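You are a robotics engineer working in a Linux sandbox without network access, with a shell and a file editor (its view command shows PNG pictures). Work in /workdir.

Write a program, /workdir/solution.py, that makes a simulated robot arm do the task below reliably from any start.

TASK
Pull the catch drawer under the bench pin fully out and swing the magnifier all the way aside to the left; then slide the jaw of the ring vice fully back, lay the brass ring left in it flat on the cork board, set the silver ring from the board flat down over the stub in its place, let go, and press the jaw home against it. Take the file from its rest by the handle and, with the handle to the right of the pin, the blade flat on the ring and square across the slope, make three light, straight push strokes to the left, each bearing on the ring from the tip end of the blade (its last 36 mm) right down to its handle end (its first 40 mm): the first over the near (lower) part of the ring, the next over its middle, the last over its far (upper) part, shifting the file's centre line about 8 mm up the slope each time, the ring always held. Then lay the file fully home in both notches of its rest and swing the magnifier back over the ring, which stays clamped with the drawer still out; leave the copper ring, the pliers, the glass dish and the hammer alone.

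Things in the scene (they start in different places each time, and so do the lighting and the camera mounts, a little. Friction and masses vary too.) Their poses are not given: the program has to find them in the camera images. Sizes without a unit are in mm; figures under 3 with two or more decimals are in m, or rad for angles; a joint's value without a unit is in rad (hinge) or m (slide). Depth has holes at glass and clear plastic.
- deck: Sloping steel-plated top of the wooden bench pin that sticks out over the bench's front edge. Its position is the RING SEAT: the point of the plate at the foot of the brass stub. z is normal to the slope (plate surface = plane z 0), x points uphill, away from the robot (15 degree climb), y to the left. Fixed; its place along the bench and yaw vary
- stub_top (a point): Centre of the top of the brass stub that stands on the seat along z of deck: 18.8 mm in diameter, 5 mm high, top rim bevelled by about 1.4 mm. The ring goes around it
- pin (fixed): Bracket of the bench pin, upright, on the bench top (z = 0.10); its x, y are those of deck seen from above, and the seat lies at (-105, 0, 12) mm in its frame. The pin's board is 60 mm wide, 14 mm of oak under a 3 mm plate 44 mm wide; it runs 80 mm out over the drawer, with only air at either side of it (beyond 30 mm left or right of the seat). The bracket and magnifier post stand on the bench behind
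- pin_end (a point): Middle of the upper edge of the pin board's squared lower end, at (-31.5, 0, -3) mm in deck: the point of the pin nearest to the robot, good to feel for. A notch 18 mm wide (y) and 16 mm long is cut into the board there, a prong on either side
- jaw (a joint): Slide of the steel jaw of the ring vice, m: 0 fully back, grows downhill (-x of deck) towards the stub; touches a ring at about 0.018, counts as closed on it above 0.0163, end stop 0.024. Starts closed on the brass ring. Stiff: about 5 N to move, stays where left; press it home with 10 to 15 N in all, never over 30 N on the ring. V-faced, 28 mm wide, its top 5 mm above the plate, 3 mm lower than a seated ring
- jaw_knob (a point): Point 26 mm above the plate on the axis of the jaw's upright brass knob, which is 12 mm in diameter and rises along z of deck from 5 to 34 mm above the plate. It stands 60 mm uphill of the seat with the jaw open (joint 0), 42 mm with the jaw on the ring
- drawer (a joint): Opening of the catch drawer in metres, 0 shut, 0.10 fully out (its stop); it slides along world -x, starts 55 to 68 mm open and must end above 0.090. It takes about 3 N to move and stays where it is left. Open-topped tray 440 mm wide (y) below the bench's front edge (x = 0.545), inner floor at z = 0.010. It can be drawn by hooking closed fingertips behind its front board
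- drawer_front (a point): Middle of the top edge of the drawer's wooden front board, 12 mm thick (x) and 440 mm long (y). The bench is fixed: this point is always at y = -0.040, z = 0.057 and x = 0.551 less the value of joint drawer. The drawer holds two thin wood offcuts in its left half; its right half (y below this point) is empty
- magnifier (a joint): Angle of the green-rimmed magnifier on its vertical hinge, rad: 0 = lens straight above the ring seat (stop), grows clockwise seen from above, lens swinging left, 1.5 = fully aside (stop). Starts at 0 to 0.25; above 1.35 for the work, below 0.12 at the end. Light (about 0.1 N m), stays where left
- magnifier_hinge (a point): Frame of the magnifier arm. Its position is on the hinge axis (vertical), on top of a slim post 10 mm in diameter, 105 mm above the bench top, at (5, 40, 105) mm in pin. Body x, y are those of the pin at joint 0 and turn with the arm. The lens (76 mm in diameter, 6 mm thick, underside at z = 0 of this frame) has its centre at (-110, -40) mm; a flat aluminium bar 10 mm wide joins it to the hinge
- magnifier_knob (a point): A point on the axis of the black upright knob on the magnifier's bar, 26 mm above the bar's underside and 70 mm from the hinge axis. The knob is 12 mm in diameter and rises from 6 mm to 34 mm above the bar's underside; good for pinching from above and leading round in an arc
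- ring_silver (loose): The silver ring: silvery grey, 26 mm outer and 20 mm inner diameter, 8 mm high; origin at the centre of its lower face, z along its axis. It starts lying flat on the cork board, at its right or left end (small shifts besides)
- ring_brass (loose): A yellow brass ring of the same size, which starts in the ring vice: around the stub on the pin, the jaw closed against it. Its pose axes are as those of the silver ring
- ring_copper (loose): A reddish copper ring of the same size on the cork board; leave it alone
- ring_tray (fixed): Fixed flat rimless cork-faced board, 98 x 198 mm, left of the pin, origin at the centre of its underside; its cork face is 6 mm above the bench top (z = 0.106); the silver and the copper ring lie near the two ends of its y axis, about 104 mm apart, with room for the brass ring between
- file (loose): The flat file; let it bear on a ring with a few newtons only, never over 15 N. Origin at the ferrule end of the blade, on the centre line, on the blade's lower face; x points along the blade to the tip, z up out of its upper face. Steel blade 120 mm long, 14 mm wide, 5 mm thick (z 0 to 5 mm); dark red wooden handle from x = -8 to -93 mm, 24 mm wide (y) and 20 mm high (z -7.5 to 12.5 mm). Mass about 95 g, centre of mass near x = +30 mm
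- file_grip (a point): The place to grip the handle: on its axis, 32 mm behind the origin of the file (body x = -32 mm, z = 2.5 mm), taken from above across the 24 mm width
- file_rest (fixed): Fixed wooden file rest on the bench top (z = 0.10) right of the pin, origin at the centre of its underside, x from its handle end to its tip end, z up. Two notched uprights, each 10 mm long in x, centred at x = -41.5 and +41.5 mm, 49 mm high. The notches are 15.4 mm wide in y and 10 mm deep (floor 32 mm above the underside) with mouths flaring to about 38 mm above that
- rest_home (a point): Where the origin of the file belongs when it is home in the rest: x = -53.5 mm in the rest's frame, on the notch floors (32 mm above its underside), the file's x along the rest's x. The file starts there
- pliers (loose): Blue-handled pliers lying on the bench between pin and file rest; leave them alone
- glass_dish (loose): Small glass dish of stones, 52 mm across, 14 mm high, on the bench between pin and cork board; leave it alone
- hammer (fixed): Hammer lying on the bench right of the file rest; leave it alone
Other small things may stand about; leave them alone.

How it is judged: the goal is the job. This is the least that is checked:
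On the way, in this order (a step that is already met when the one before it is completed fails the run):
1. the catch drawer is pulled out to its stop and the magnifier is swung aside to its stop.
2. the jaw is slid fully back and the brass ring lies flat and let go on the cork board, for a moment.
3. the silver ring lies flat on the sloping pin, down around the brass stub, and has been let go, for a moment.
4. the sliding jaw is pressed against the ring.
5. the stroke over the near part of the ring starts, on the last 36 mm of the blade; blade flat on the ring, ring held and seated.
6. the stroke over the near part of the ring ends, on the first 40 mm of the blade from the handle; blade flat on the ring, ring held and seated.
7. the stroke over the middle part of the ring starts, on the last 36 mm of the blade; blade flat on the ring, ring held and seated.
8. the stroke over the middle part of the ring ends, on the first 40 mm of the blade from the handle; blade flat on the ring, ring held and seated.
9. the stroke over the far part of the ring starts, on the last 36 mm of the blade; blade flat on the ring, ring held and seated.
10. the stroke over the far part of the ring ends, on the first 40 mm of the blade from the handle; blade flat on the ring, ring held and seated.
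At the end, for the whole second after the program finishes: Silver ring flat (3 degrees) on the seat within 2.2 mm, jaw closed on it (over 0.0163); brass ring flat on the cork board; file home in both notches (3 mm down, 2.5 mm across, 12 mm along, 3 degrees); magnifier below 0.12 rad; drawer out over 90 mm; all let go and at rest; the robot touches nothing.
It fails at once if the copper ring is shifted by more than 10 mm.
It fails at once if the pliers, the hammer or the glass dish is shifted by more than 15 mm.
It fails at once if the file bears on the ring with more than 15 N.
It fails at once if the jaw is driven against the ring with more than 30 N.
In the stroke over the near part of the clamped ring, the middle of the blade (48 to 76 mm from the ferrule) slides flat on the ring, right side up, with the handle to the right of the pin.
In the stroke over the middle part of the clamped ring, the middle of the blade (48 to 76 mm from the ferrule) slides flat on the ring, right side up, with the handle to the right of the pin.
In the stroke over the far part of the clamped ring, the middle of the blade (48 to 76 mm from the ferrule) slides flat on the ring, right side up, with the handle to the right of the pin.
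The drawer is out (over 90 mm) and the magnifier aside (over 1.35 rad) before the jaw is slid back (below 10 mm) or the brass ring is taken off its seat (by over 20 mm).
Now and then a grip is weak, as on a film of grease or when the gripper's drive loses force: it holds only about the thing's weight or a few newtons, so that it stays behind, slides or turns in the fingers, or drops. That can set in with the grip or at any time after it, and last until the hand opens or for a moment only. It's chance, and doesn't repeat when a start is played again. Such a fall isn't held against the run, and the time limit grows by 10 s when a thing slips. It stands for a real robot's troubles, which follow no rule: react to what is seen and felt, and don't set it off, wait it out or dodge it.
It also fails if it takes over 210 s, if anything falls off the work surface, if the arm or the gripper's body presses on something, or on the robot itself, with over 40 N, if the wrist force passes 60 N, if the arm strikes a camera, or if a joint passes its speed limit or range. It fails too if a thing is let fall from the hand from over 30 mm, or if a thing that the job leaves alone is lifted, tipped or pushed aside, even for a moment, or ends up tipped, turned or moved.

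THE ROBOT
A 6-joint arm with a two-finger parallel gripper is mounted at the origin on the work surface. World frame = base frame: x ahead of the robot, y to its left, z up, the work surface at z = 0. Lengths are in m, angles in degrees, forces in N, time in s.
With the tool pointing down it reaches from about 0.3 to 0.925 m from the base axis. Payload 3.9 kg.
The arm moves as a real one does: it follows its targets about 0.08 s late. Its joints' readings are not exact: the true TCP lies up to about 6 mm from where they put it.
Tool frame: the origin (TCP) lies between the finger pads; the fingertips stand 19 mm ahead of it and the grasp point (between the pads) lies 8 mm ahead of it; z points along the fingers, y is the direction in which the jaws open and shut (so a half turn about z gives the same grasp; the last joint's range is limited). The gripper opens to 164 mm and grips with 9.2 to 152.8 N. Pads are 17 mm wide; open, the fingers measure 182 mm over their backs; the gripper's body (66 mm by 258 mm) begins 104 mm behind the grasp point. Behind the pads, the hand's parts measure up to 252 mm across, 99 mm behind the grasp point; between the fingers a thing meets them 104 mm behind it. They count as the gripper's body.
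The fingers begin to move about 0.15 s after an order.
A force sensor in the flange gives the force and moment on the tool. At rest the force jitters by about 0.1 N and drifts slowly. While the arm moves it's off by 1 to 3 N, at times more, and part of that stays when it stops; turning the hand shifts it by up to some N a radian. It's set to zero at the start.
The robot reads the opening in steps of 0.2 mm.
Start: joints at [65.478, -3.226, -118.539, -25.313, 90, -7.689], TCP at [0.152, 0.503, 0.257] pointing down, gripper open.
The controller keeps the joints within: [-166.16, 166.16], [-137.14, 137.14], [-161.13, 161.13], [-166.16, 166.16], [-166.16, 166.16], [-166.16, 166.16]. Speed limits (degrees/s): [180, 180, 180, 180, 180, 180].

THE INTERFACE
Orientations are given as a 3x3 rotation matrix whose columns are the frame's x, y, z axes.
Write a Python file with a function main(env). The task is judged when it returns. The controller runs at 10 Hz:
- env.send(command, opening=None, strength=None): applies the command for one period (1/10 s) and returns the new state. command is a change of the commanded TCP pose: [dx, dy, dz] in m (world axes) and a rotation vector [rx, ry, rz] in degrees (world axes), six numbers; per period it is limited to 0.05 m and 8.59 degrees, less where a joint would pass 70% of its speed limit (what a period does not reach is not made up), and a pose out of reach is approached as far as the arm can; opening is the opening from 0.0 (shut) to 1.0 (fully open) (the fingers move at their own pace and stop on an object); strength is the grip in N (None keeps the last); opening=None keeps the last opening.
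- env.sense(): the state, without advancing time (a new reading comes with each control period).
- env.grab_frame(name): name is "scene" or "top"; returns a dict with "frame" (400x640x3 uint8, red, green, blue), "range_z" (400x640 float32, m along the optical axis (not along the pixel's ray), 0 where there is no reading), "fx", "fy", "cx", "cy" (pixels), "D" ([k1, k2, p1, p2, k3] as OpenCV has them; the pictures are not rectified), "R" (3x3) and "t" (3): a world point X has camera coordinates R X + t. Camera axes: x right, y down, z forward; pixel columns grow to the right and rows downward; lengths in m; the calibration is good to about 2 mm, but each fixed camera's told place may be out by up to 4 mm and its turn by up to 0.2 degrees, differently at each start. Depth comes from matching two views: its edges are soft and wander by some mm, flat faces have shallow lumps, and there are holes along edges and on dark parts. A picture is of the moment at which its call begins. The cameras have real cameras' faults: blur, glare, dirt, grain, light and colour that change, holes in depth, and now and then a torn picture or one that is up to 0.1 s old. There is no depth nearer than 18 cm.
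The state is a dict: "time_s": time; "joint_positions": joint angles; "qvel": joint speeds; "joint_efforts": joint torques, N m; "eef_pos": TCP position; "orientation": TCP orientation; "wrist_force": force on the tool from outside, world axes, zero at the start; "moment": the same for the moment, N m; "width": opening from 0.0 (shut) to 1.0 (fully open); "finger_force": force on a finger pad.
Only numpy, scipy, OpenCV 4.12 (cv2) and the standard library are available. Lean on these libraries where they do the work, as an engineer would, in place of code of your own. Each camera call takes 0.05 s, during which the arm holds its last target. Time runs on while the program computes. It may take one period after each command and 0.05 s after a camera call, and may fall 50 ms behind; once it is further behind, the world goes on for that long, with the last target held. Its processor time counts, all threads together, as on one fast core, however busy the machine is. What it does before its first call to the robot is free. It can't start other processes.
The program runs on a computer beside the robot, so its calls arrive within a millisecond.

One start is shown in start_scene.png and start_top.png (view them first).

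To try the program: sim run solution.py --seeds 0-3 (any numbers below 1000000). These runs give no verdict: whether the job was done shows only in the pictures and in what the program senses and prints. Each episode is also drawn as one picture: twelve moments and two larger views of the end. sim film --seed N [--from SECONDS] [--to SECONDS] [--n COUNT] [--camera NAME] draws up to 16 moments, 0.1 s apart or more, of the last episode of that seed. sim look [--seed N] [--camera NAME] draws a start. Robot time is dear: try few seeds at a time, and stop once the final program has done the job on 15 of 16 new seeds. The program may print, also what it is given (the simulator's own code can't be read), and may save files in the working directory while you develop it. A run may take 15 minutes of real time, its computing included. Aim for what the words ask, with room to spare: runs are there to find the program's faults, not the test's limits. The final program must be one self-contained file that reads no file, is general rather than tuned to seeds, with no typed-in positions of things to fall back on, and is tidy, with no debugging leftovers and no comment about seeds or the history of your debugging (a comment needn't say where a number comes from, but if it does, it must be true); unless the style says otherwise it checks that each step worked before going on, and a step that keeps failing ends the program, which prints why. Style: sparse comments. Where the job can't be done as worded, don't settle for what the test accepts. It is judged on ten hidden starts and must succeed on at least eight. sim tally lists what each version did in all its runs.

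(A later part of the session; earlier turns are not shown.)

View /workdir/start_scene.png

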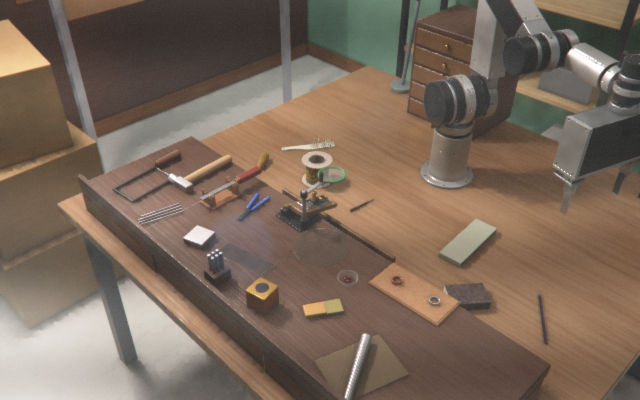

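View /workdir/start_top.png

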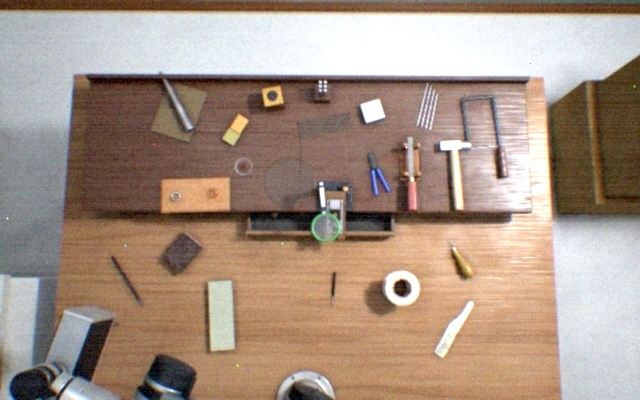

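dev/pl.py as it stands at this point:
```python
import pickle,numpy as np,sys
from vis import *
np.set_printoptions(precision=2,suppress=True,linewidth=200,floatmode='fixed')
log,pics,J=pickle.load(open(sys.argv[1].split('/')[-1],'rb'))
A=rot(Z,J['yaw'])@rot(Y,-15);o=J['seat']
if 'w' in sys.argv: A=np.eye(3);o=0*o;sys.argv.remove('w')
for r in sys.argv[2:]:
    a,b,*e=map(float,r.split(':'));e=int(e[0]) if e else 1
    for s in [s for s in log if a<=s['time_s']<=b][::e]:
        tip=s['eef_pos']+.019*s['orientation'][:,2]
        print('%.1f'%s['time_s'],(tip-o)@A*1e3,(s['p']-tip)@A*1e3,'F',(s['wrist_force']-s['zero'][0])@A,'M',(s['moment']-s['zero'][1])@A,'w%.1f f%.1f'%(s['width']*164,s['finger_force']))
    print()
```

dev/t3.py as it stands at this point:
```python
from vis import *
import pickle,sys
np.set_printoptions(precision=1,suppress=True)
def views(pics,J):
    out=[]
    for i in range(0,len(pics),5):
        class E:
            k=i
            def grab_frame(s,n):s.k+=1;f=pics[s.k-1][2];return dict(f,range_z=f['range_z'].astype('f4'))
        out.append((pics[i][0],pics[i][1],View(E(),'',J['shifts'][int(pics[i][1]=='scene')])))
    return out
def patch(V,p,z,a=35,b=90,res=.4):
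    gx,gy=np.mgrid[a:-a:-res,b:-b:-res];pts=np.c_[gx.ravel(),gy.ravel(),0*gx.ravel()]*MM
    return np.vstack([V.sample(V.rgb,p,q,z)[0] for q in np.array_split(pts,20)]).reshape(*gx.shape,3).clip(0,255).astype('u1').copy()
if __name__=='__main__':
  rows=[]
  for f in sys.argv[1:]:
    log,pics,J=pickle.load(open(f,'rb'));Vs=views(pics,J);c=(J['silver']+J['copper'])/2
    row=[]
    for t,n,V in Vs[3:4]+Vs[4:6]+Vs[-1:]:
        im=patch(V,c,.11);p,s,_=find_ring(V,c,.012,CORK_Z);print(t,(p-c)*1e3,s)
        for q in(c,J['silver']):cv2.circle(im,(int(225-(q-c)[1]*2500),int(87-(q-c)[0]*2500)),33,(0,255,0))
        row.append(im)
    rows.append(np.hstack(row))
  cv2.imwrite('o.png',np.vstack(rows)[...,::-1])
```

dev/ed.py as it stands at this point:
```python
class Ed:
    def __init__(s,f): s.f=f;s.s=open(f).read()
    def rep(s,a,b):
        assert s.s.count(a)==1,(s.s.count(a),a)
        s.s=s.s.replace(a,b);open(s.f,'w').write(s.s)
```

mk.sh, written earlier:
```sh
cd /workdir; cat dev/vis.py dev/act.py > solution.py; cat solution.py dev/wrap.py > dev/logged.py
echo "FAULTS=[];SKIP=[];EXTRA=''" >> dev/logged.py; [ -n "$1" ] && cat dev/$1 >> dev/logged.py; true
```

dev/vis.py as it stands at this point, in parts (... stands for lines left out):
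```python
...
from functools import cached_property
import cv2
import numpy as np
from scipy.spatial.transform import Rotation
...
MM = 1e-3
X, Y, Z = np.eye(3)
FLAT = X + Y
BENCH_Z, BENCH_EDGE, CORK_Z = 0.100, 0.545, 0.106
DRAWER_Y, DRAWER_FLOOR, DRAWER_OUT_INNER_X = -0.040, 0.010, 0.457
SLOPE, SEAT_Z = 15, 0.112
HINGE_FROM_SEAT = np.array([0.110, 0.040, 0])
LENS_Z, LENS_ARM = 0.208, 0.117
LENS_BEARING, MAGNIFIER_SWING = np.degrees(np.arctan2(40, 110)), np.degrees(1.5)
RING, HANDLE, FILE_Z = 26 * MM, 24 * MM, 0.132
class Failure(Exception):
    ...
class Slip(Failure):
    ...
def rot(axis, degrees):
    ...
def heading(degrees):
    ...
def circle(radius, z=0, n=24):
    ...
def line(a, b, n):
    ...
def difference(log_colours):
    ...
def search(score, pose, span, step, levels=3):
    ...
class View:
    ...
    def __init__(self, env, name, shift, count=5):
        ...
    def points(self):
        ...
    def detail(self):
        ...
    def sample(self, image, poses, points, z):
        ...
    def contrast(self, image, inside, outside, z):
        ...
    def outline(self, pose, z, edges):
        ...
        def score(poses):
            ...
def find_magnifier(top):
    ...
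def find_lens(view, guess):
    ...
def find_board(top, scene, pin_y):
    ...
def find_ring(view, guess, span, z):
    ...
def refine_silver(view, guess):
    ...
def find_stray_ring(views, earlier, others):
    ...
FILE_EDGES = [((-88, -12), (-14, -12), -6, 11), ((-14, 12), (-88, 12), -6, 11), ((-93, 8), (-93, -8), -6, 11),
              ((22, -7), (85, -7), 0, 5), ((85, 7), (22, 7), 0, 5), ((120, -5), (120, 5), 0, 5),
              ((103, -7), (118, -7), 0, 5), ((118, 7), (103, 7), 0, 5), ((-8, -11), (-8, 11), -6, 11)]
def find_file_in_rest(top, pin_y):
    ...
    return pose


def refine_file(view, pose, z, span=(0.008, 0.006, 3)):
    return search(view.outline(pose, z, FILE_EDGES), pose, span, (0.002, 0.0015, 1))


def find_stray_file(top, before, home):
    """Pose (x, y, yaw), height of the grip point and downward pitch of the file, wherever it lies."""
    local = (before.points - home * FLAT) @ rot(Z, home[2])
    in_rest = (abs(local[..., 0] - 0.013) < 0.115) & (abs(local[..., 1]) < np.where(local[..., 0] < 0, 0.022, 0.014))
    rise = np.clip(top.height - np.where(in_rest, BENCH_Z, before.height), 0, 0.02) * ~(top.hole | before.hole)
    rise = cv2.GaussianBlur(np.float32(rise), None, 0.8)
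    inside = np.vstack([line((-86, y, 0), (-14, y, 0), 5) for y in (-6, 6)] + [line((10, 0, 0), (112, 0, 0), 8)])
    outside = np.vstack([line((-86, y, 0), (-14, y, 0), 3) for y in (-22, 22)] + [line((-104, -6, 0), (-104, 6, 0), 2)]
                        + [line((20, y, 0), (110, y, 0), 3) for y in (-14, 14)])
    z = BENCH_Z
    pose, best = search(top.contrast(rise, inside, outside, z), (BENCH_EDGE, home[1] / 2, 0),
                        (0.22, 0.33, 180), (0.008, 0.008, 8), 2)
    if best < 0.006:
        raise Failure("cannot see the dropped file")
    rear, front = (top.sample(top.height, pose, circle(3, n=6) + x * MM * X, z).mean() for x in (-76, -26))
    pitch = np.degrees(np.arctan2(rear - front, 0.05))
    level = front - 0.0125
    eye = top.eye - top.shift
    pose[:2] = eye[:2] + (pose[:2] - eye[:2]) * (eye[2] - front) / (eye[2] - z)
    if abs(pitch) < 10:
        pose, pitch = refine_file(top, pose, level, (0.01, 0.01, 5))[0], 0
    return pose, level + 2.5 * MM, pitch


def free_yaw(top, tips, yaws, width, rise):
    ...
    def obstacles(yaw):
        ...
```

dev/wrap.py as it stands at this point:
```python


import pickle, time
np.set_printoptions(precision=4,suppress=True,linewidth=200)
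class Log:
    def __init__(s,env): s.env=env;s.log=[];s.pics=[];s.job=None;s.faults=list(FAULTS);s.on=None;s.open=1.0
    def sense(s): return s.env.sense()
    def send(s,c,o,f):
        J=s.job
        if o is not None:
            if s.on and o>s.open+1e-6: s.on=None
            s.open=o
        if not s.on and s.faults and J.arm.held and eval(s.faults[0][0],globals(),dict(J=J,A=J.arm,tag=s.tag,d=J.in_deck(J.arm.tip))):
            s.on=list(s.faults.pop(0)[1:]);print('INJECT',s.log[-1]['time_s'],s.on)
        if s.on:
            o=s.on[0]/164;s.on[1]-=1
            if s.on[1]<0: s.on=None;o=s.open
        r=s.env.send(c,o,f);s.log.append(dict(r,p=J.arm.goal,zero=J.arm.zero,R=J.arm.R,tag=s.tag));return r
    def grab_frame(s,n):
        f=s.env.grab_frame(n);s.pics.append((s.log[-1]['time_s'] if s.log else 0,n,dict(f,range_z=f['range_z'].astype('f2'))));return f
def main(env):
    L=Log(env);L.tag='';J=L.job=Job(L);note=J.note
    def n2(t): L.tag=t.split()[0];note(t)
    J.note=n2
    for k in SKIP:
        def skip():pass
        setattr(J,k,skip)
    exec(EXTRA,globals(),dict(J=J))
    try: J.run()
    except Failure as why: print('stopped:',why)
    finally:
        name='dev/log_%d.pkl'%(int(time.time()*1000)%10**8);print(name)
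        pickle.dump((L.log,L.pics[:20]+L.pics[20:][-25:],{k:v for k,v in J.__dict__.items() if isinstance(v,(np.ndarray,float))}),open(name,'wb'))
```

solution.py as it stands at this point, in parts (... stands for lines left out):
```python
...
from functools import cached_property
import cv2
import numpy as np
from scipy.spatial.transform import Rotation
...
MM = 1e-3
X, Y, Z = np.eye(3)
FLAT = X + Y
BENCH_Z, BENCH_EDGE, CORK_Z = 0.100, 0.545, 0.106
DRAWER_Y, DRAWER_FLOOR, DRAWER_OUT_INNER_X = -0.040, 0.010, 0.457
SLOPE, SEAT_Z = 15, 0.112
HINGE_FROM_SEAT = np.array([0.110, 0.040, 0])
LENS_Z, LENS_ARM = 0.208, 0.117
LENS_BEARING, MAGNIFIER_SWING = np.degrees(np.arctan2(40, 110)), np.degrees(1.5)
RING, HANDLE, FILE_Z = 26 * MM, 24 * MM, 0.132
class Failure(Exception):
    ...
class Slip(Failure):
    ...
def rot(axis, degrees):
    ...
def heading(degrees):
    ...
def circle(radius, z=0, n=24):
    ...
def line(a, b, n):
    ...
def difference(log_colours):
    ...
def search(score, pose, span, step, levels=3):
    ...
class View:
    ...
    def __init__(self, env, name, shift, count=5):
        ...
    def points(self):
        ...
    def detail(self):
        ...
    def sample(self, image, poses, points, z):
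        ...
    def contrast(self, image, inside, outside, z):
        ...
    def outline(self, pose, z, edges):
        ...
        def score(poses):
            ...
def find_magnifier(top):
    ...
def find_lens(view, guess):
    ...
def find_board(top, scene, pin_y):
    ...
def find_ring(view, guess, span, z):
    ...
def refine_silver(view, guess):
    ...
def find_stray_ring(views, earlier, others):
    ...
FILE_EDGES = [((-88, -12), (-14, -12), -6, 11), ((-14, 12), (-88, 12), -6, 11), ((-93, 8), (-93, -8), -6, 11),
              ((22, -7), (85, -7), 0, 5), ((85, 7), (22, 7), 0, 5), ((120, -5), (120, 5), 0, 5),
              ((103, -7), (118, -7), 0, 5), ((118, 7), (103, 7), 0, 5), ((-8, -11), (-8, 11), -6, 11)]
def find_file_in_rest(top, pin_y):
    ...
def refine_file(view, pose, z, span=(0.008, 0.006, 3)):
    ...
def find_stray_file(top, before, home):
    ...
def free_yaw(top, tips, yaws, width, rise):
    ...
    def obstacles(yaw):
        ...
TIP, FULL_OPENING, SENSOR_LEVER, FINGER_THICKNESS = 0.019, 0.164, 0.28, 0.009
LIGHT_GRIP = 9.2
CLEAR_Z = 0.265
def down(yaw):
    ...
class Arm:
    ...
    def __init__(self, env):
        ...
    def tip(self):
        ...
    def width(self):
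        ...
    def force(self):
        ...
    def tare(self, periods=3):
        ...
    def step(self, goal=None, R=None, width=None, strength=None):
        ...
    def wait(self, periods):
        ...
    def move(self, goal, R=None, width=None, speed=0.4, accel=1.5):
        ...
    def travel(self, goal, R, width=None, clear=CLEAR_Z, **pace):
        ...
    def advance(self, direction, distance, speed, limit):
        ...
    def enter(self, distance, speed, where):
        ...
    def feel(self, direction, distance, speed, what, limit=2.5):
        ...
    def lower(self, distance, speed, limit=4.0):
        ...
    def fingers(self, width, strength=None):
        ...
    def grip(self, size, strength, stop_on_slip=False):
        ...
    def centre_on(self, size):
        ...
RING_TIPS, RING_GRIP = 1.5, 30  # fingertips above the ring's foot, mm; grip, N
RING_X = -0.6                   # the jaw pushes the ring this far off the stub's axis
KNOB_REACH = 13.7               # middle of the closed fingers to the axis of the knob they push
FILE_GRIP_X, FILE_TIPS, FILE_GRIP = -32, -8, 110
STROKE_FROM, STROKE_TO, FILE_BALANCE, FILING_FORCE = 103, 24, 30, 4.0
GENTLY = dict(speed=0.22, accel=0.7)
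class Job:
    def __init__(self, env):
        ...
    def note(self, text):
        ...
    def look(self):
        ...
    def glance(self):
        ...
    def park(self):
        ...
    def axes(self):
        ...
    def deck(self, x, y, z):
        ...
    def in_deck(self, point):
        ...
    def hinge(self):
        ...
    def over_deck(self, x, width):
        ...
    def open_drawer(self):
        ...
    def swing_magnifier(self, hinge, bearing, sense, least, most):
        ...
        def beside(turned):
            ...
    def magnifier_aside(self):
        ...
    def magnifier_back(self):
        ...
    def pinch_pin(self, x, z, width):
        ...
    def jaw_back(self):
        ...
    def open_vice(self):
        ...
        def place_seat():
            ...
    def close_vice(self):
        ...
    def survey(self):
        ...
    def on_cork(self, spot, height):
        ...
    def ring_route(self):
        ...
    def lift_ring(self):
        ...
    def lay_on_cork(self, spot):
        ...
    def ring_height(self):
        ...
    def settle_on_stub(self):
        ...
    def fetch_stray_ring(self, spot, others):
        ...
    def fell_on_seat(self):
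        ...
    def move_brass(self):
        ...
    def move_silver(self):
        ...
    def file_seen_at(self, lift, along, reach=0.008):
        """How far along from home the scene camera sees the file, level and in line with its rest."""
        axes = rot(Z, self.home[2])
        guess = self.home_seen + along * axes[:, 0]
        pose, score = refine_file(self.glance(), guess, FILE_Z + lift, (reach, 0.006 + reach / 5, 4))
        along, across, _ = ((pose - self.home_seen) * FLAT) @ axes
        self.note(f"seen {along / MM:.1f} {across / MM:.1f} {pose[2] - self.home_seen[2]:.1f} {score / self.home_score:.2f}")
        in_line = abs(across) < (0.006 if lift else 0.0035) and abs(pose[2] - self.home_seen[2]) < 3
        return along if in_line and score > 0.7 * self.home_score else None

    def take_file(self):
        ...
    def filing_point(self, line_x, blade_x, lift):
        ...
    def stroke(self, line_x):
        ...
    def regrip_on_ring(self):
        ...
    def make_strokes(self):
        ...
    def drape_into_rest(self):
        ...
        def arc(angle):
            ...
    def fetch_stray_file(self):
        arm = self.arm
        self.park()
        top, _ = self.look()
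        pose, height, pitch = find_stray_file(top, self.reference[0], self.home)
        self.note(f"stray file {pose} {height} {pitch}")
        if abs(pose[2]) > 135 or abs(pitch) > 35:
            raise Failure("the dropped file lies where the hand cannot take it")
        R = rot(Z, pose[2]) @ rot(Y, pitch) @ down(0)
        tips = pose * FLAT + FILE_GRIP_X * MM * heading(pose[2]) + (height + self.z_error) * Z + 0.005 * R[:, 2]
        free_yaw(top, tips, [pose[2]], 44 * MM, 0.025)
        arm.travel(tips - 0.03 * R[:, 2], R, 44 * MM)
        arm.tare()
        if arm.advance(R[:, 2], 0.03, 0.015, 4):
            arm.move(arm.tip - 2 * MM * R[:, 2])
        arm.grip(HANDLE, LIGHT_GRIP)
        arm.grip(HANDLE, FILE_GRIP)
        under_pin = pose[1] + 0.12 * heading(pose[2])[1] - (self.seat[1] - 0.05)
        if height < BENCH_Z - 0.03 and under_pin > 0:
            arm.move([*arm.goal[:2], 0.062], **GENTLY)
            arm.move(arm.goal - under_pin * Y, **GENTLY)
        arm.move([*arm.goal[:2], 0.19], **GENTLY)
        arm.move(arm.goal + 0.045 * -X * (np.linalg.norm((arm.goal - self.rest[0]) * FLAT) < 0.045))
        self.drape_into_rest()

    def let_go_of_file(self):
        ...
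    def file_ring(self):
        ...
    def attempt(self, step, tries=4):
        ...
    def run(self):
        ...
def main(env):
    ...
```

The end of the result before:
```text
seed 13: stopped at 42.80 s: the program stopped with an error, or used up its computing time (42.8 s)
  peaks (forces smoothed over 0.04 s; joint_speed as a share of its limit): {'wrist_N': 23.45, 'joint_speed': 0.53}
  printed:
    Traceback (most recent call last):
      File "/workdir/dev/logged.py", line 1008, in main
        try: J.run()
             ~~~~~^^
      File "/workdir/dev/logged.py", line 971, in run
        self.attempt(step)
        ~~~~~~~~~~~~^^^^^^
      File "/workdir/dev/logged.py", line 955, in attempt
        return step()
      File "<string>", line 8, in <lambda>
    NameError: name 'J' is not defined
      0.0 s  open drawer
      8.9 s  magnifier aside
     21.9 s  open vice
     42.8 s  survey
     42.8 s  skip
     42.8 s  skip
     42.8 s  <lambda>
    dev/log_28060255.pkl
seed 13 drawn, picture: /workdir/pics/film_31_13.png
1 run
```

```bash
cd /workdir/dev; sed -i 's/lambda:J/lambda J=J:J/' s2.py; sh mk.sh s2.py; cd ..;  sim run dev/logged.py --seeds 13 | tail -19
```

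```text
     48.8 s  seen 0.3 -2.0 1.4 1.01
    20 0.023287480190174327 109.85060691833496
    22 0.023651347068145798 68.95723342895508
    23 0.02383328050713154 34.49166655540466
    23.5 0.02383328050713154 18.11349481344223
    23.8 0.024015213946117272 9.054237753152847
    24 0.024015213946117272 3.700067214667797
    24.1 0.024197147385103014 1.4892450906336308
    24.2 0.024197147385103014 0.16413970850408077
    24.3 0.024379080824088746 0.0
    24.4 0.024379080824088746 0.0
    24.5 0.024561014263074485 0.0
    24.6 0.024561014263074485 0.0
    9.16264995932579
     56.1 s  skip
     56.1 s  done
    dev/log_28113863.pkl
seed 13 drawn, picture: /workdir/pics/film_32_13.png
1 run
```

```bash
cd /workdir/dev; cat > s3.py <<'E'
SKIP=['move_brass','move_silver','magnifier_back']
FAULTS=[("tag=='seen' and d[1]>-250",24.11,2),("len(J.strokes_left)==2 and -100<d[1]<-90 and d[2]<1",24.11,999),("not J.strokes_left and d[1]<-170",24.11,999)]
E
sh mk.sh s3.py; cd ..;  sim run dev/logged.py --seeds 14
```

```text
seed 14: ran (104.12 s, 0.17 s of it while the program computed)
  peaks (forces smoothed over 0.04 s; joint_speed as a share of its limit): {'wrist_N': 16.14, 'joint_speed': 0.55}
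  printed:
      0.0 s  open drawer
      8.9 s  magnifier aside
     21.7 s  open vice
     43.1 s  survey
     43.1 s  skip
     43.1 s  skip
     43.1 s  close vice
     48.8 s  jaw pressed home with 10.7 N
     48.8 s  file ring
     54.1 s  seen 2.5 -0.3 0.4 0.95
    INJECT 55.05 [24.11, 2]
     55.2 s  the grip weakened; trying again
     69.5 s  seen -0.1 -0.6 0.2 1.00
     73.8 s  seen 2.7 -0.2 0.0 0.97
     84.5 s  stroke -8 mm up the slope, 3.3 to 5.4 N -1.1 -0.6
    INJECT 90.05 [24.11, 999]
     90.2 s  the grip weakened, taking hold again on the ring
     92.8 s  closed on 14.0 mm instead of 24 mm; trying again
     95.2 s  seen 24.0 -11.6 2.8 0.58
     98.8 s  stray file [   0.6731   -0.3163 -179.2   ] 0.10537514835596085 14.918417930603027
     98.8 s  the dropped file lies where the hand cannot take it; trying again
    101.2 s  seen 23.8 -11.0 4.1 0.59
    102.2 s  stray file [   0.6745   -0.3161 -179.2   ] 0.10621150583028793 19.500722885131836
    stopped: file ring keeps failing: the dropped file lies where the hand cannot take it
    dev/log_28242389.pkl
seed 14 drawn, picture: /workdir/pics/film_33_14.png
1 run
```

```bash
cd /workdir/dev; python3 pl.py log_28242389.pkl 89.6:93; cd ..; sim film --seed 14 --from 55 --to 69 --n 12;  sim film --seed 14 --from 90 --to 93.3 --n 12
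```

View /workdir/pics/film_33_14.png

```text
89.7 [  -0.44 -105.57   -1.36] [-0.16 -0.71 -0.20] F [-0.55 -2.07  4.91] M [-0.02 -0.03  0.00] w23.3 f110.0
89.8 [  -0.46 -103.75   -1.35] [-0.14 -0.73 -0.18] F [-0.57 -1.94  4.47] M [-0.02 -0.04 -0.00] w23.3 f110.0
89.8 [  -0.46 -101.96   -1.32] [-0.14 -0.72 -0.18] F [-0.92 -2.15  4.40] M [-0.04 -0.04 -0.00] w23.3 f110.0
90.0 [  -0.46 -100.18   -1.31] [-0.14 -0.71 -0.18] F [-0.31 -2.79  5.07] M [-0.05 -0.02  0.01] w23.3 f110.0
90.0 [ -0.44 -98.38  -1.28] [-0.16 -0.71 -0.20] F [-0.45 -2.80  5.05] M [-0.06 -0.03  0.00] w23.3 f110.0
90.2 [ -0.45 -96.59  -1.25] [-0.15 -0.71 -0.20] F [-0.26 -2.21  4.81] M [-0.07 -0.05  0.00] w23.3 f110.0
90.2 [ -0.68 -94.55  -1.45] [ 0.08 -0.95  0.04] F [0.56 0.68 0.83] M [ 0.05 -0.05 -0.00] w24.0 f0.0
90.3 [ -1.01 -93.00  -1.76] [ 0.41 -0.70  0.37] F [-0.20  0.73 -0.16] M [ 0.09 -0.06 -0.02] w24.0 f0.0
90.5 [ -0.68 -93.16  -1.22] [ 0.08 -0.55 -0.17] F [-0.27  0.46 -0.11] M [ 0.05 -0.05 -0.02] w24.2 f0.0
90.5 [ -0.61 -93.07  -0.46] [ 0.01 -0.64 -0.24] F [ 0.03  0.59 -0.03] M [ 0.05 -0.07 -0.01] w24.2 f0.0
90.7 [ -0.65 -92.98   0.02] [ 0.05 -0.72 -0.02] F [-0.16  0.28  0.17] M [ 0.04 -0.06 -0.02] w24.2 f0.0
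90.8 [ -0.43 -92.46   0.17] [-0.17 -0.62 -0.17] F [-0.21 -0.18 -0.10] M [ 0.01 -0.10 -0.03] w24.2 f0.0
90.8 [ -0.55 -90.46   0.05] [-0.05 -0.90 -0.05] F [ 0.28  0.12 -0.48] M [ 0.04 -0.08 -0.02] w24.2 f0.0
91.0 [ -0.51 -87.63   0.10] [-0.09 -1.12 -0.10] F [-0.17 -0.45 -0.24] M [ 0.04 -0.07 -0.01] w24.2 f0.0
91.0 [ -0.51 -84.15   0.11] [-0.09 -1.33 -0.11] F [ 0.20 -0.46  0.27] M [ 0.05 -0.06 -0.00] w24.2 f0.0
91.2 [ -0.51 -80.32   0.12] [-0.09 -1.45 -0.12] F [-0.33 -0.42  0.00] M [ 0.05 -0.07 -0.00] w24.2 f0.0
91.2 [ -0.48 -76.38   0.14] [-0.12 -1.47 -0.14] F [-0.62 -0.04  0.46] M [ 0.05 -0.06 -0.01] w24.2 f0.0
91.3 [ -0.47 -72.51   0.14] [-0.13 -1.41 -0.14] F [-0.32  0.09  0.11] M [ 0.06 -0.07 -0.01] w24.2 f0.0
91.5 [ -0.47 -68.96   0.15] [-0.13 -1.26 -0.15] F [-0.53 -0.18 -0.14] M [ 0.06 -0.07 -0.01] w24.2 f0.0
91.5 [ -0.47 -65.90   0.14] [-0.13 -1.05 -0.14] F [-0.72 -0.69  0.36] M [ 0.07 -0.07 -0.00] w24.2 f0.0
91.7 [ -0.48 -63.61   0.15] [-0.12 -0.74 -0.15] F [ 0.10 -0.83 -0.55] M [ 0.08 -0.07  0.01] w24.2 f0.0
91.8 [ -0.47 -62.25   0.14] [-0.13 -0.37 -0.14] F [-0.53 -0.73 -0.27] M [ 0.08 -0.08  0.01] w24.2 f0.0
91.8 [ -0.46 -61.84   0.17] [-0.14 -0.16 -0.17] F [-1.06 -0.86 -0.03] M [ 0.07 -0.08  0.00] w24.2 f0.0
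92.0 [ -0.46 -61.85   0.17] [-0.14 -0.15 -0.17] F [-0.87 -0.83 -0.05] M [ 0.06 -0.08  0.01] w27.1 f0.0
92.0 [ -0.48 -61.86   0.16] [-0.12 -0.14 -0.16] F [-0.92 -1.03 -0.37] M [ 0.07 -0.07  0.01] w29.7 f0.0
92.2 [ -0.48 -61.85   0.15] [-0.12 -0.15 -0.15] F [-0.79 -0.93  0.07] M [ 0.06 -0.07  0.00] w30.0 f0.0
92.2 [ -0.47 -61.85   0.15] [-0.13 -0.15 -0.15] F [-0.85 -0.69 -0.08] M [ 0.06 -0.08  0.00] w30.0 f0.0
92.3 [ -0.47 -61.86   0.16] [-0.13 -0.14 -0.16] F [-0.88 -1.00  0.01] M [ 0.06 -0.08 -0.00] w30.0 f0.0
92.5 [ -0.48 -61.85   0.16] [-0.12 -0.15 -0.16] F [-0.72 -0.92 -0.11] M [ 0.07 -0.07  0.01] w26.7 f0.0
92.5 [ -0.47 -61.84   0.16] [-0.13 -0.16 -0.16] F [-1.06 -0.91 -0.31] M [ 0.06 -0.07 -0.00] w16.4 f0.0
92.7 [ -0.48 -61.84   0.15] [-0.12 -0.16 -0.15] F [-0.85 -0.87 -0.26] M [ 0.06 -0.08  0.00] w14.4 f0.0
92.8 [ -0.46 -61.84   0.16] [-0.14 -0.16 -0.16] F [-1.05 -0.91  0.08] M [ 0.06 -0.08  0.00] w14.0 f0.0
92.8 [ -0.47 -61.86   0.17] [-0.13 -0.14 -0.17] F [-1.09 -0.59 -0.01] M [ 0.06 -0.07 -0.01] w14.0 f0.0
93.0 [ -0.47 -61.85   0.16] [-0.13 -0.15 -0.16] F [-1.15 -1.13 -0.17] M [ 0.07 -0.08  0.01] w14.0 f0.0

picture: /workdir/pics/part_1_14.png
picture: /workdir/pics/part_2_14.png
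```

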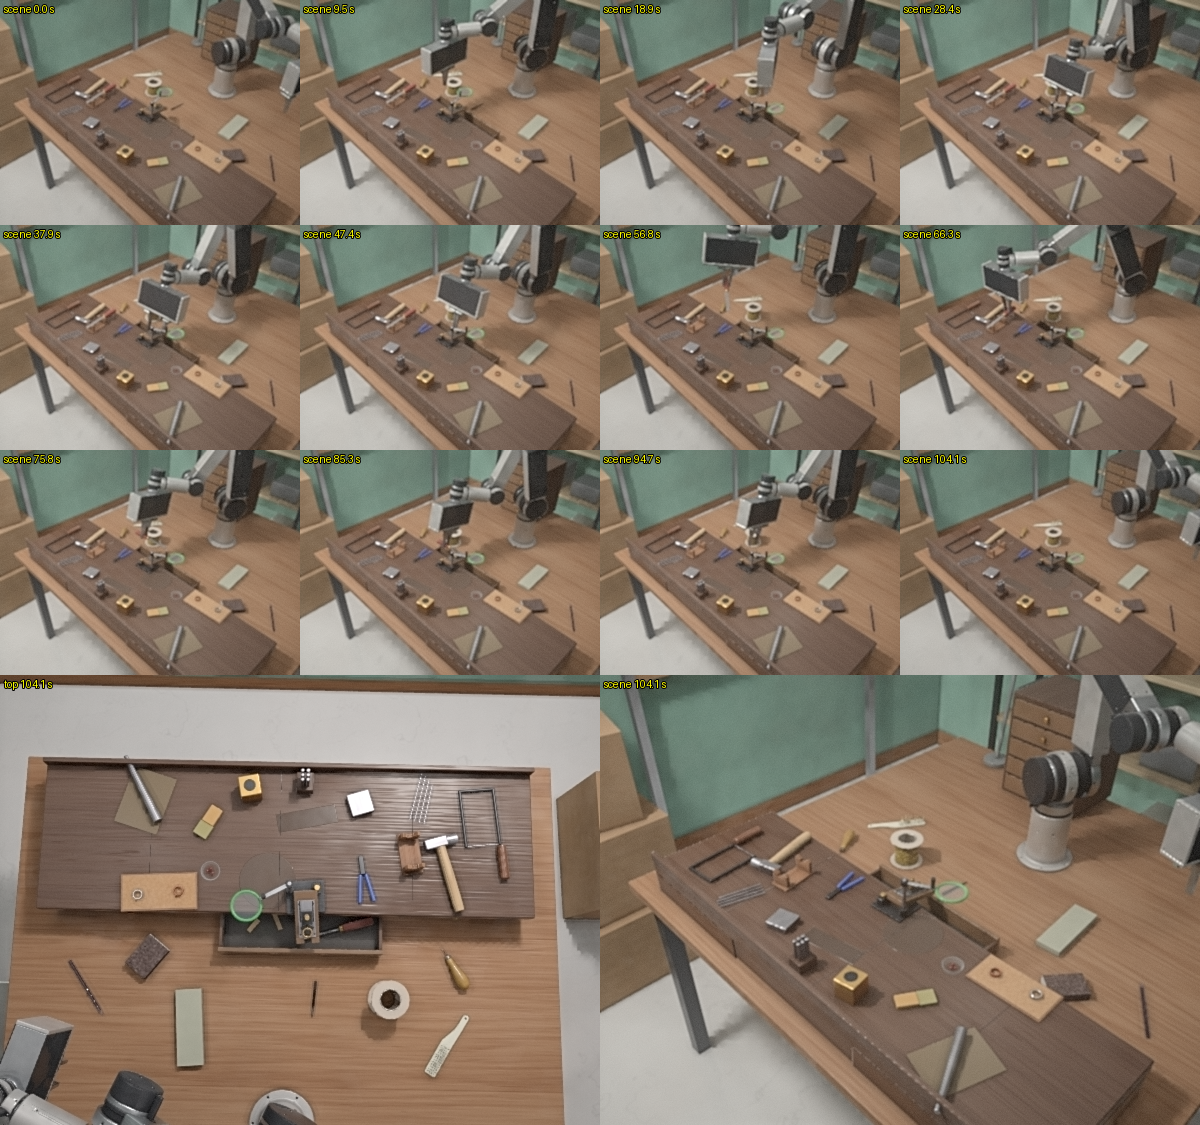

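```bash
cd /workdir/dev; cat > t5.py <<'E'
from t3 import *
log,pics,J=pickle.load(open(sys.argv[1],'rb'));Vs=views(pics,J);print([(t,n) for t,n,_ in Vs])
B=Vs[2][2];T=[V for t,n,V in Vs if n=='top'][-1]
new=difference(T.detail-B.detail)**2*(difference(T.detail)>difference(B.detail))
rise=np.clip(T.height-B.height,0,.02)*~(T.hole|B.hole)
w=np.s_[110:280,250:480]
cv2.imwrite('o.png',cv2.resize(np.hstack([T.rgb[w][...,::-1],np.dstack([rise[w]*12000]*3),np.dstack([new[w]*300]*3)]).clip(0,255).astype('u1'),None,fx=2.7,fy=2.7))
print(find_stray_file(T,B,J['home']))
E
python3 t5.py log_28242389.pkl
```

View /workdir/dev/o.png

```text
[(0, 'top'), (0, 'scene'), (21.7, 'top'), (21.7, 'scene'), (98.8, 'top'), (98.8, 'scene'), (101.1583, 'scene'), (102.2083, 'top'), (102.2083, 'scene')]
(array([   0.7,   -0.3, -179.2]), np.float32(0.10618409), np.float32(19.560377))
```

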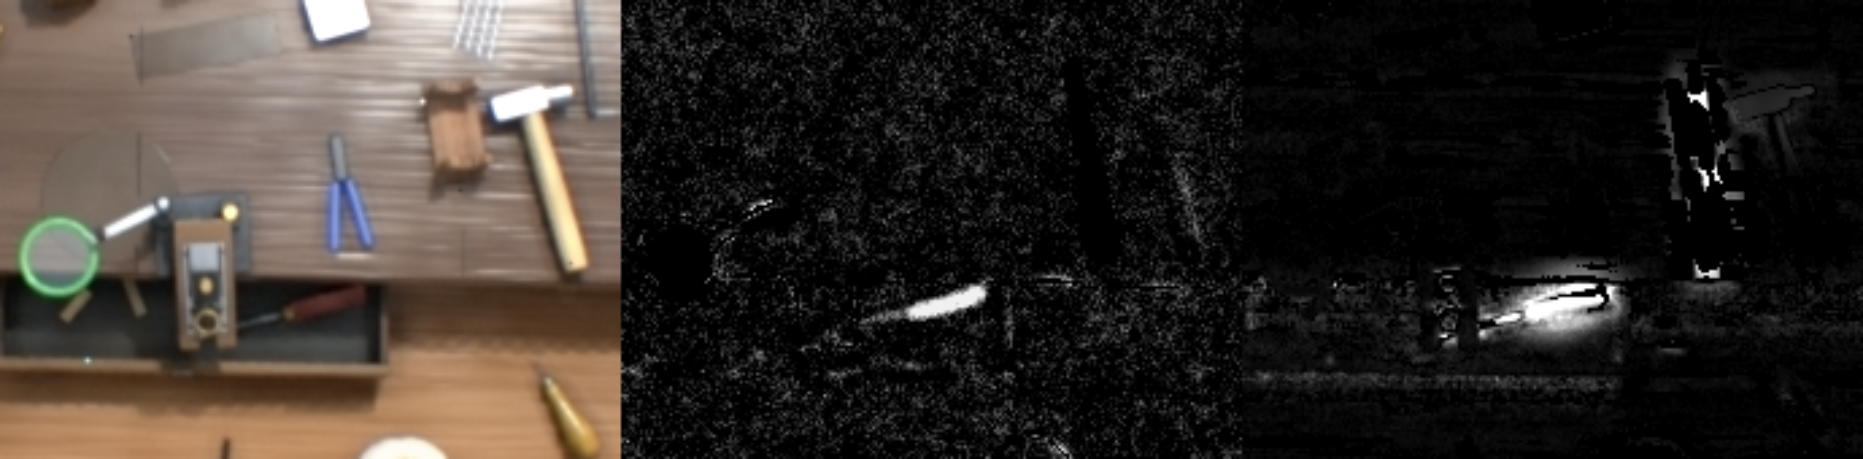

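```bash
cd /workdir/dev; python3 - <<'E'
from ed import Ed
a=Ed('act.py');w=Ed('wrap.py');v=Ed('vis.py')
s=v.s;i=s.index('    local = (before.points');j=s.index('    rise = cv2.Gauss')
v.rep(s[i:j],"    rise = np.clip(top.height - before.height, 0, 0.02) * ~(top.hole | before.hole)\n")
v.rep("def find_stray_file(top, before, home):","def find_stray_file(top, before, pin_y):")
v.rep("(BENCH_EDGE, home[1] / 2, 0)","(BENCH_EDGE, pin_y - 0.16, 0)")
v.rep('''        raise Failure("cannot see the dropped file")''','''        pose, z = find_file_in_rest(top, pin_y), FILE_Z + 0.012''')
a.rep("self.reference[0], self.home)","self.reference[0], self.seat[1])")
a.rep("self.home_seen[2]) < 3","self.home_seen[2]) < 3.5")
w.rep("s.on=list(s.faults.pop(0)[1:]);","s.on=list(s.faults.pop(0)[1:]);s.k=0;")
w.rep("o=s.on[0]/164;s.on[1]-=1","s.k+=1;o=(min(s.on[0],[23.6,23.9,24.0,99][min(s.k-1,3)]) if s.on[0]<25 and s.on[1]>9 else s.on[0])/164;s.on[1]-=1")
E
sed -i "s/J\['home'\]/J['seat'][1]/" t5.py; python3 t5.py log_28242389.pkl
cat > s3.py <<'E'
SKIP=['move_brass','move_silver','magnifier_back']
FAULTS=[("len(J.strokes_left)==3 and -125<d[1]<-115 and d[2]<1",24.06,999),("len(J.strokes_left)==1 and -90<d[1]<-80 and d[2]<1",24.06,999),("not J.strokes_left and d[1]<-170",24.06,999)]
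E
sh mk.sh s3.py; cd ..;  sim run dev/logged.py --seeds 15
```

```text
[(0, 'top'), (0, 'scene'), (21.7, 'top'), (21.7, 'scene'), (98.8, 'top'), (98.8, 'scene'), (101.1583, 'scene'), (102.2083, 'top'), (102.2083, 'scene')]
(array([  0.5,  -0.1, 106.8]), np.float32(0.026777202), 0)
seed 15: ran (186.16 s, 0.21 s of it while the program computed)
  peaks (forces smoothed over 0.04 s; joint_speed as a share of its limit): {'wrist_N': 17.11, 'joint_speed': 0.53}
  printed:
      0.0 s  open drawer
      8.9 s  magnifier aside
     22.7 s  open vice
     44.8 s  survey
     44.8 s  skip
     44.8 s  skip
     44.8 s  close vice
     50.3 s  jaw pressed home with 11.1 N
     50.3 s  file ring
     54.6 s  the grip weakened; trying again
     56.6 s  seen -0.2 0.9 -0.6 0.97
     61.0 s  seen 3.8 0.7 -0.6 0.96
    INJECT 67.9 [24.06, 999]
     68.2 s  the grip weakened, taking hold again on the ring
     71.7 s  closed on 14.0 mm instead of 24 mm; trying again
     74.1 s  seen -18.3 7.2 2.0 0.49
     77.5 s  stray file [ 0.4995 -0.0724 99.68  ] 0.026283109560608864 0
    102.2 s  seen -2.8 0.9 -0.6 0.99
    106.6 s  seen -2.2 0.5 -0.2 0.94
    117.3 s  stroke -8 mm up the slope, 3.0 to 6.1 N -1.4 -0.9
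    125.1 s  stroke +0 mm up the slope, 2.2 to 5.5 N -0.9 -0.9
    INJECT 131.1167 [24.06, 999]
    131.4 s  the grip weakened, taking hold again on the ring
    141.7 s  stroke +8 mm up the slope, 2.8 to 6.6 N -1.4 -0.4
    INJECT 143.4167 [24.06, 999]
    143.7 s  the grip weakened; trying again
    157.5 s  seen -16.3 15.1 -3.0 0.54
    161.7 s  stray file [ 0.5824 -0.2331 40.    ] 0.11391644179821014 0
    184.5 s  seen 1.5 1.0 -0.6 0.97
    184.5 s  skip
    184.5 s  done
    dev/log_28498390.pkl
seed 15 drawn, picture: /workdir/pics/film_34_15.png
1 run
```

```bash
cd /workdir/dev; python3 pl.py log_28498390.pkl 67.8:71.8:2 131:135:2 143.3:148:3 | cut -c1-40,55-200; cd ..; sim film --seed 15 --from 68 --to 71.6 --n 12 --camera scene; sim film --seed 15 --from 143.3 --to 162 --n 12
```

```text
67.8 [  -8.49 -125.31   -1.83] [-0.11 -0 0.07 -2.36  4.60] M [-0.02  0.06  0.03] w23.3 f110.0
68.0 [  -8.55 -121.71   -1.91] [-0.05 -0 0.64 -2.63  4.82] M [-0.05  0.07  0.02] w23.3 f110.0
68.2 [  -8.99 -117.82   -2.22] [ 0.39 -1 0.01 -1.20 -0.13] M [ 0.01 -0.01 -0.00] w24.0 f3.3
68.4 [  -8.69 -116.59   -1.64] [ 0.09 -0 0.01 -0.69 -0.18] M [ 0.04 -0.06 -0.01] w24.0 f0.2
68.6 [  -8.89 -116.41   -0.03] [ 0.29 -0 0.47 -0.18  0.52] M [ 0.06 -0.07 -0.02] w24.0 f0.0
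68.8 [  -8.74 -114.98    0.01] [ 0.14 -0-0.49 -0.33  0.67] M [ 0.04 -0.06 -0.01] w24.0 f0.0
69.0 [  -8.25 -110.90    0.18] [-0.35 -0 0.31 -0.52 -0.30] M [ 0.04 -0.06 -0.02] w24.0 f0.0
69.2 [  -8.42 -104.88    0.15] [-0.18 -1 0.57 -0.55  0.46] M [ 0.06 -0.04 -0.02] w24.0 f0.0
69.4 [ -8.46 -97.74   0.18] [-0.14 -1.4265 -0.79  0.44] M [ 0.05 -0.07 -0.00] w24.0 f0.0
69.6 [ -8.41 -90.02   0.29] [-0.19 -1.4724 -0.32  0.52] M [ 0.06 -0.07 -0.01] w24.0 f0.0
69.8 [ -8.33 -82.26   0.43] [-0.27 -1.4007 -0.79  0.45] M [ 0.05 -0.07 -0.00] w24.0 f0.0
70.0 [ -8.32 -75.02   0.43] [-0.28 -1.2501 -0.30 -0.22] M [ 0.06 -0.05 -0.02] w24.0 f0.0
70.2 [ -8.45 -68.84   0.24] [-0.15 -1.040 0.04 0.10] M [ 0.05 -0.07 -0.01] w24.0 f0.0
70.4 [ -8.50 -64.35   0.17] [-0.10 -0.7032 -0.97 -0.12] M [ 0.05 -0.09 -0.00] w24.0 f0.0
70.6 [ -8.51 -62.08   0.16] [-0.09 -0.2801 -0.49  0.72] M [ 0.08 -0.07  0.01] w24.0 f0.0
70.8 [ -8.50 -61.86   0.16] [-0.10 -0.1417 -0.36  0.55] M [ 0.05 -0.07  0.01] w27.1 f0.0
71.0 [ -8.50 -61.86   0.16] [-0.10 -0.1427 -0.41  0.54] M [ 0.06 -0.08  0.00] w30.0 f0.0
71.2 [ -8.51 -61.86   0.16] [-0.09 -0.1407 -0.55  0.17] M [ 0.06 -0.07 -0.00] w30.0 f0.0
71.4 [ -8.51 -61.85   0.15] [-0.09 -0.1531 -0.52  0.34] M [ 0.06 -0.08 -0.00] w16.4 f0.0
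71.6 [ -8.51 -61.85   0.15] [-0.09 -0.1516 -0.49  0.32] M [ 0.05 -0.08 -0.00] w14.0 f0.0
71.8 [ -8.52 -61.84   0.15] [-0.08 -0.1616 -0.36  0.45] M [ 0.05 -0.07 -0.00] w14.0 f0.0

131.0 [  7.51 -91.18  -1.22] [-0.11 -0.7.38 -3.67  5.37] M [-0.19 -0.07  0.01] w23.3 f110.0
131.2 [  7.50 -87.58  -1.16] [-0.10 -0.7.12 -2.49  5.26] M [-0.21 -0.06  0.01] w23.3 f110.0
131.4 [  7.18 -83.68  -1.31] [ 0.22 -1.0.27 -0.54  0.89] M [-0.02 -0.03  0.01] w24.0 f3.1
131.6 [  7.31 -82.45  -0.75] [ 0.09 -0.4.60 -0.32  0.42] M [ 0.06 -0.04  0.01] w24.0 f0.5
131.8 [  7.30 -81.03   0.12] [ 0.10 -1.0.78 -1.05  0.90] M [-0.04 -0.05  0.02] w24.0 f0.2
132.0 [  7.51 -74.93   0.15] [-0.11 -1.3.52 -1.15  0.78] M [-0.05 -0.01  0.03] w24.0 f0.7
132.2 [  7.67 -67.36   0.41] [-0.27 -1.2.74 -0.66 -0.04] M [-0.06  0.01 -0.01] w24.0 f0.6
132.4 [  7.70 -62.44   0.45] [-0.30 -0.4.18 -0.88  0.88] M [-0.05 -0.01  0.02] w24.0 f0.7
132.6 [  7.60 -61.83   0.28] [-0.20 -0.1.08 -0.26  0.58] M [ 0.05 -0.07 -0.01] w27.1 f0.0
132.8 [  7.53 -61.83   0.19] [-0.13 -0.1.45 -0.35  0.47] M [ 0.06 -0.06 -0.01] w30.0 f0.0
133.0 [  7.52 -61.82   0.17] [-0.12 -0.1.48 -0.73  0.04] M [ 0.05 -0.06 -0.01] w30.0 f0.0
133.2 [  7.44 -61.80   0.13] [-0.04 -0.2.38 -0.76  0.54] M [ 0.04 -0.09 -0.01] w24.0 f9.2
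133.4 [  7.46 -61.82   0.15] [-0.06 -0.1.35 -0.64  0.63] M [ 0.07 -0.08 -0.01] w23.3 f109.9
133.6 [  7.46 -61.81   0.15] [-0.06 -0.1.16 -0.81  0.65] M [ 0.07 -0.07 -0.01] w23.3 f109.9
133.8 [  7.31 -61.77   0.55] [ 0.09 -0.2.31 -0.75 -0.82] M [ 0.01 -0.01  0.01] w23.3 f109.9
134.0 [  6.50 -62.61   3.53] [0.90 0.61   0.13 -0.44] M [ 0.04 -0.01  0.00] w23.3 f109.9
134.2 [  6.96 -76.81   3.66] [0.44 3.41   0.60 -0.12] M [ 0.07 -0.02  0.01] w23.3 f109.9
134.4 [   7.60 -102.85    3.98] [-0.20  [-0.02 -0.39  0.42] M [-0.00 -0.02  0.01] w23.3 f109.9
134.6 [   7.57 -126.33    3.61] [-0.17  [-1.01 -1.09 -0.32] M [-0.06 -0.02  0.02] w23.3 f109.9
134.8 [   7.50 -134.97    3.27] [-0.10 -[-0.24 -0.62 -0.10] M [-0.05 -0.01  0.00] w23.3 f109.9

143.3 [  38.72 -159.37   35.94] [-4.34  [-0.04 -0.39  0.17] M [ 0.13 -0.14 -0.01] w23.3 f109.9
143.6 [  79.62 -206.56   26.04] [-4.82  [ 1.09 -0.75 -0.66] M [ 0.14 -0.33 -0.06] w23.5 f98.5
143.9 [ 103.04 -233.88   22.60] [-0.12 -[ 0.43 -1.61 -1.54] M [ 0.15 -0.46 -0.07] w24.0 f0.2
144.2 [ 109.35 -234.10   45.61] [-0.96 -[ 1.79 -1.66  0.08] M [ 0.17 -0.52 -0.06] w24.0 f0.0
144.5 [ 119.37 -234.13   82.62] [-1.32 -[ 2.01 -1.43 -1.15] M [ 0.12 -0.50 -0.07] w24.0 f0.0
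144.8 [ 130.42 -234.15  123.73] [-1.33 -[ 1.79 -1.92  0.05] M [ 0.13 -0.51 -0.07] w24.0 f0.0
145.1 [ 139.73 -234.15  158.57] [-1.00 -[ 1.30 -1.25  0.43] M [ 0.15 -0.51 -0.08] w24.0 f0.0
145.4 [ 144.51 -234.23  176.43] [-0.29 -[ 1.66 -0.95  0.31] M [ 0.13 -0.51 -0.07] w24.0 f0.0
145.7 [ 152.02 -235.12  175.96] [-2.13  [ 0.96 -1.44 -0.13] M [ 0.15 -0.47 -0.07] w24.0 f0.0
146.0 [ 177.77 -237.88  168.64] [-3.82  [ 1.96 -0.95  0.79] M [ 0.15 -0.50 -0.10] w24.0 f0.0
146.3 [ 215.25 -242.08  158.50] [-4.59  [ 1.71 -1.72 -0.49] M [ 0.12 -0.58 -0.06] w24.0 f0.0
146.6 [ 256.88 -247.06  147.21] [-4.43  [ 1.92 -2.63  0.61] M [ 0.12 -0.63 -0.08] w24.0 f0.0
146.9 [ 295.22 -251.54  136.77] [-3.52  [ 3.22 -1.67 -0.77] M [ 0.08 -0.66 -0.09] w24.0 f0.0
147.2 [ 322.63 -254.61  129.23] [-1.81  [ 2.48 -2.33 -0.42] M [ 0.05 -0.72 -0.06] w24.0 f0.0
147.5 [ 331.99 -255.36  126.54] [ 0.23 -[ 2.53 -3.42 -0.71] M [ 0.09 -0.68 -0.13] w24.0 f0.0
147.8 [ 329.05 -255.31  114.63] [ 0.24 -[ 2.86 -2.87  0.56] M [ 0.08 -0.70 -0.09] w24.0 f0.0

picture: /workdir/pics/part_3_15.png
picture: /workdir/pics/part_4_15.png
```

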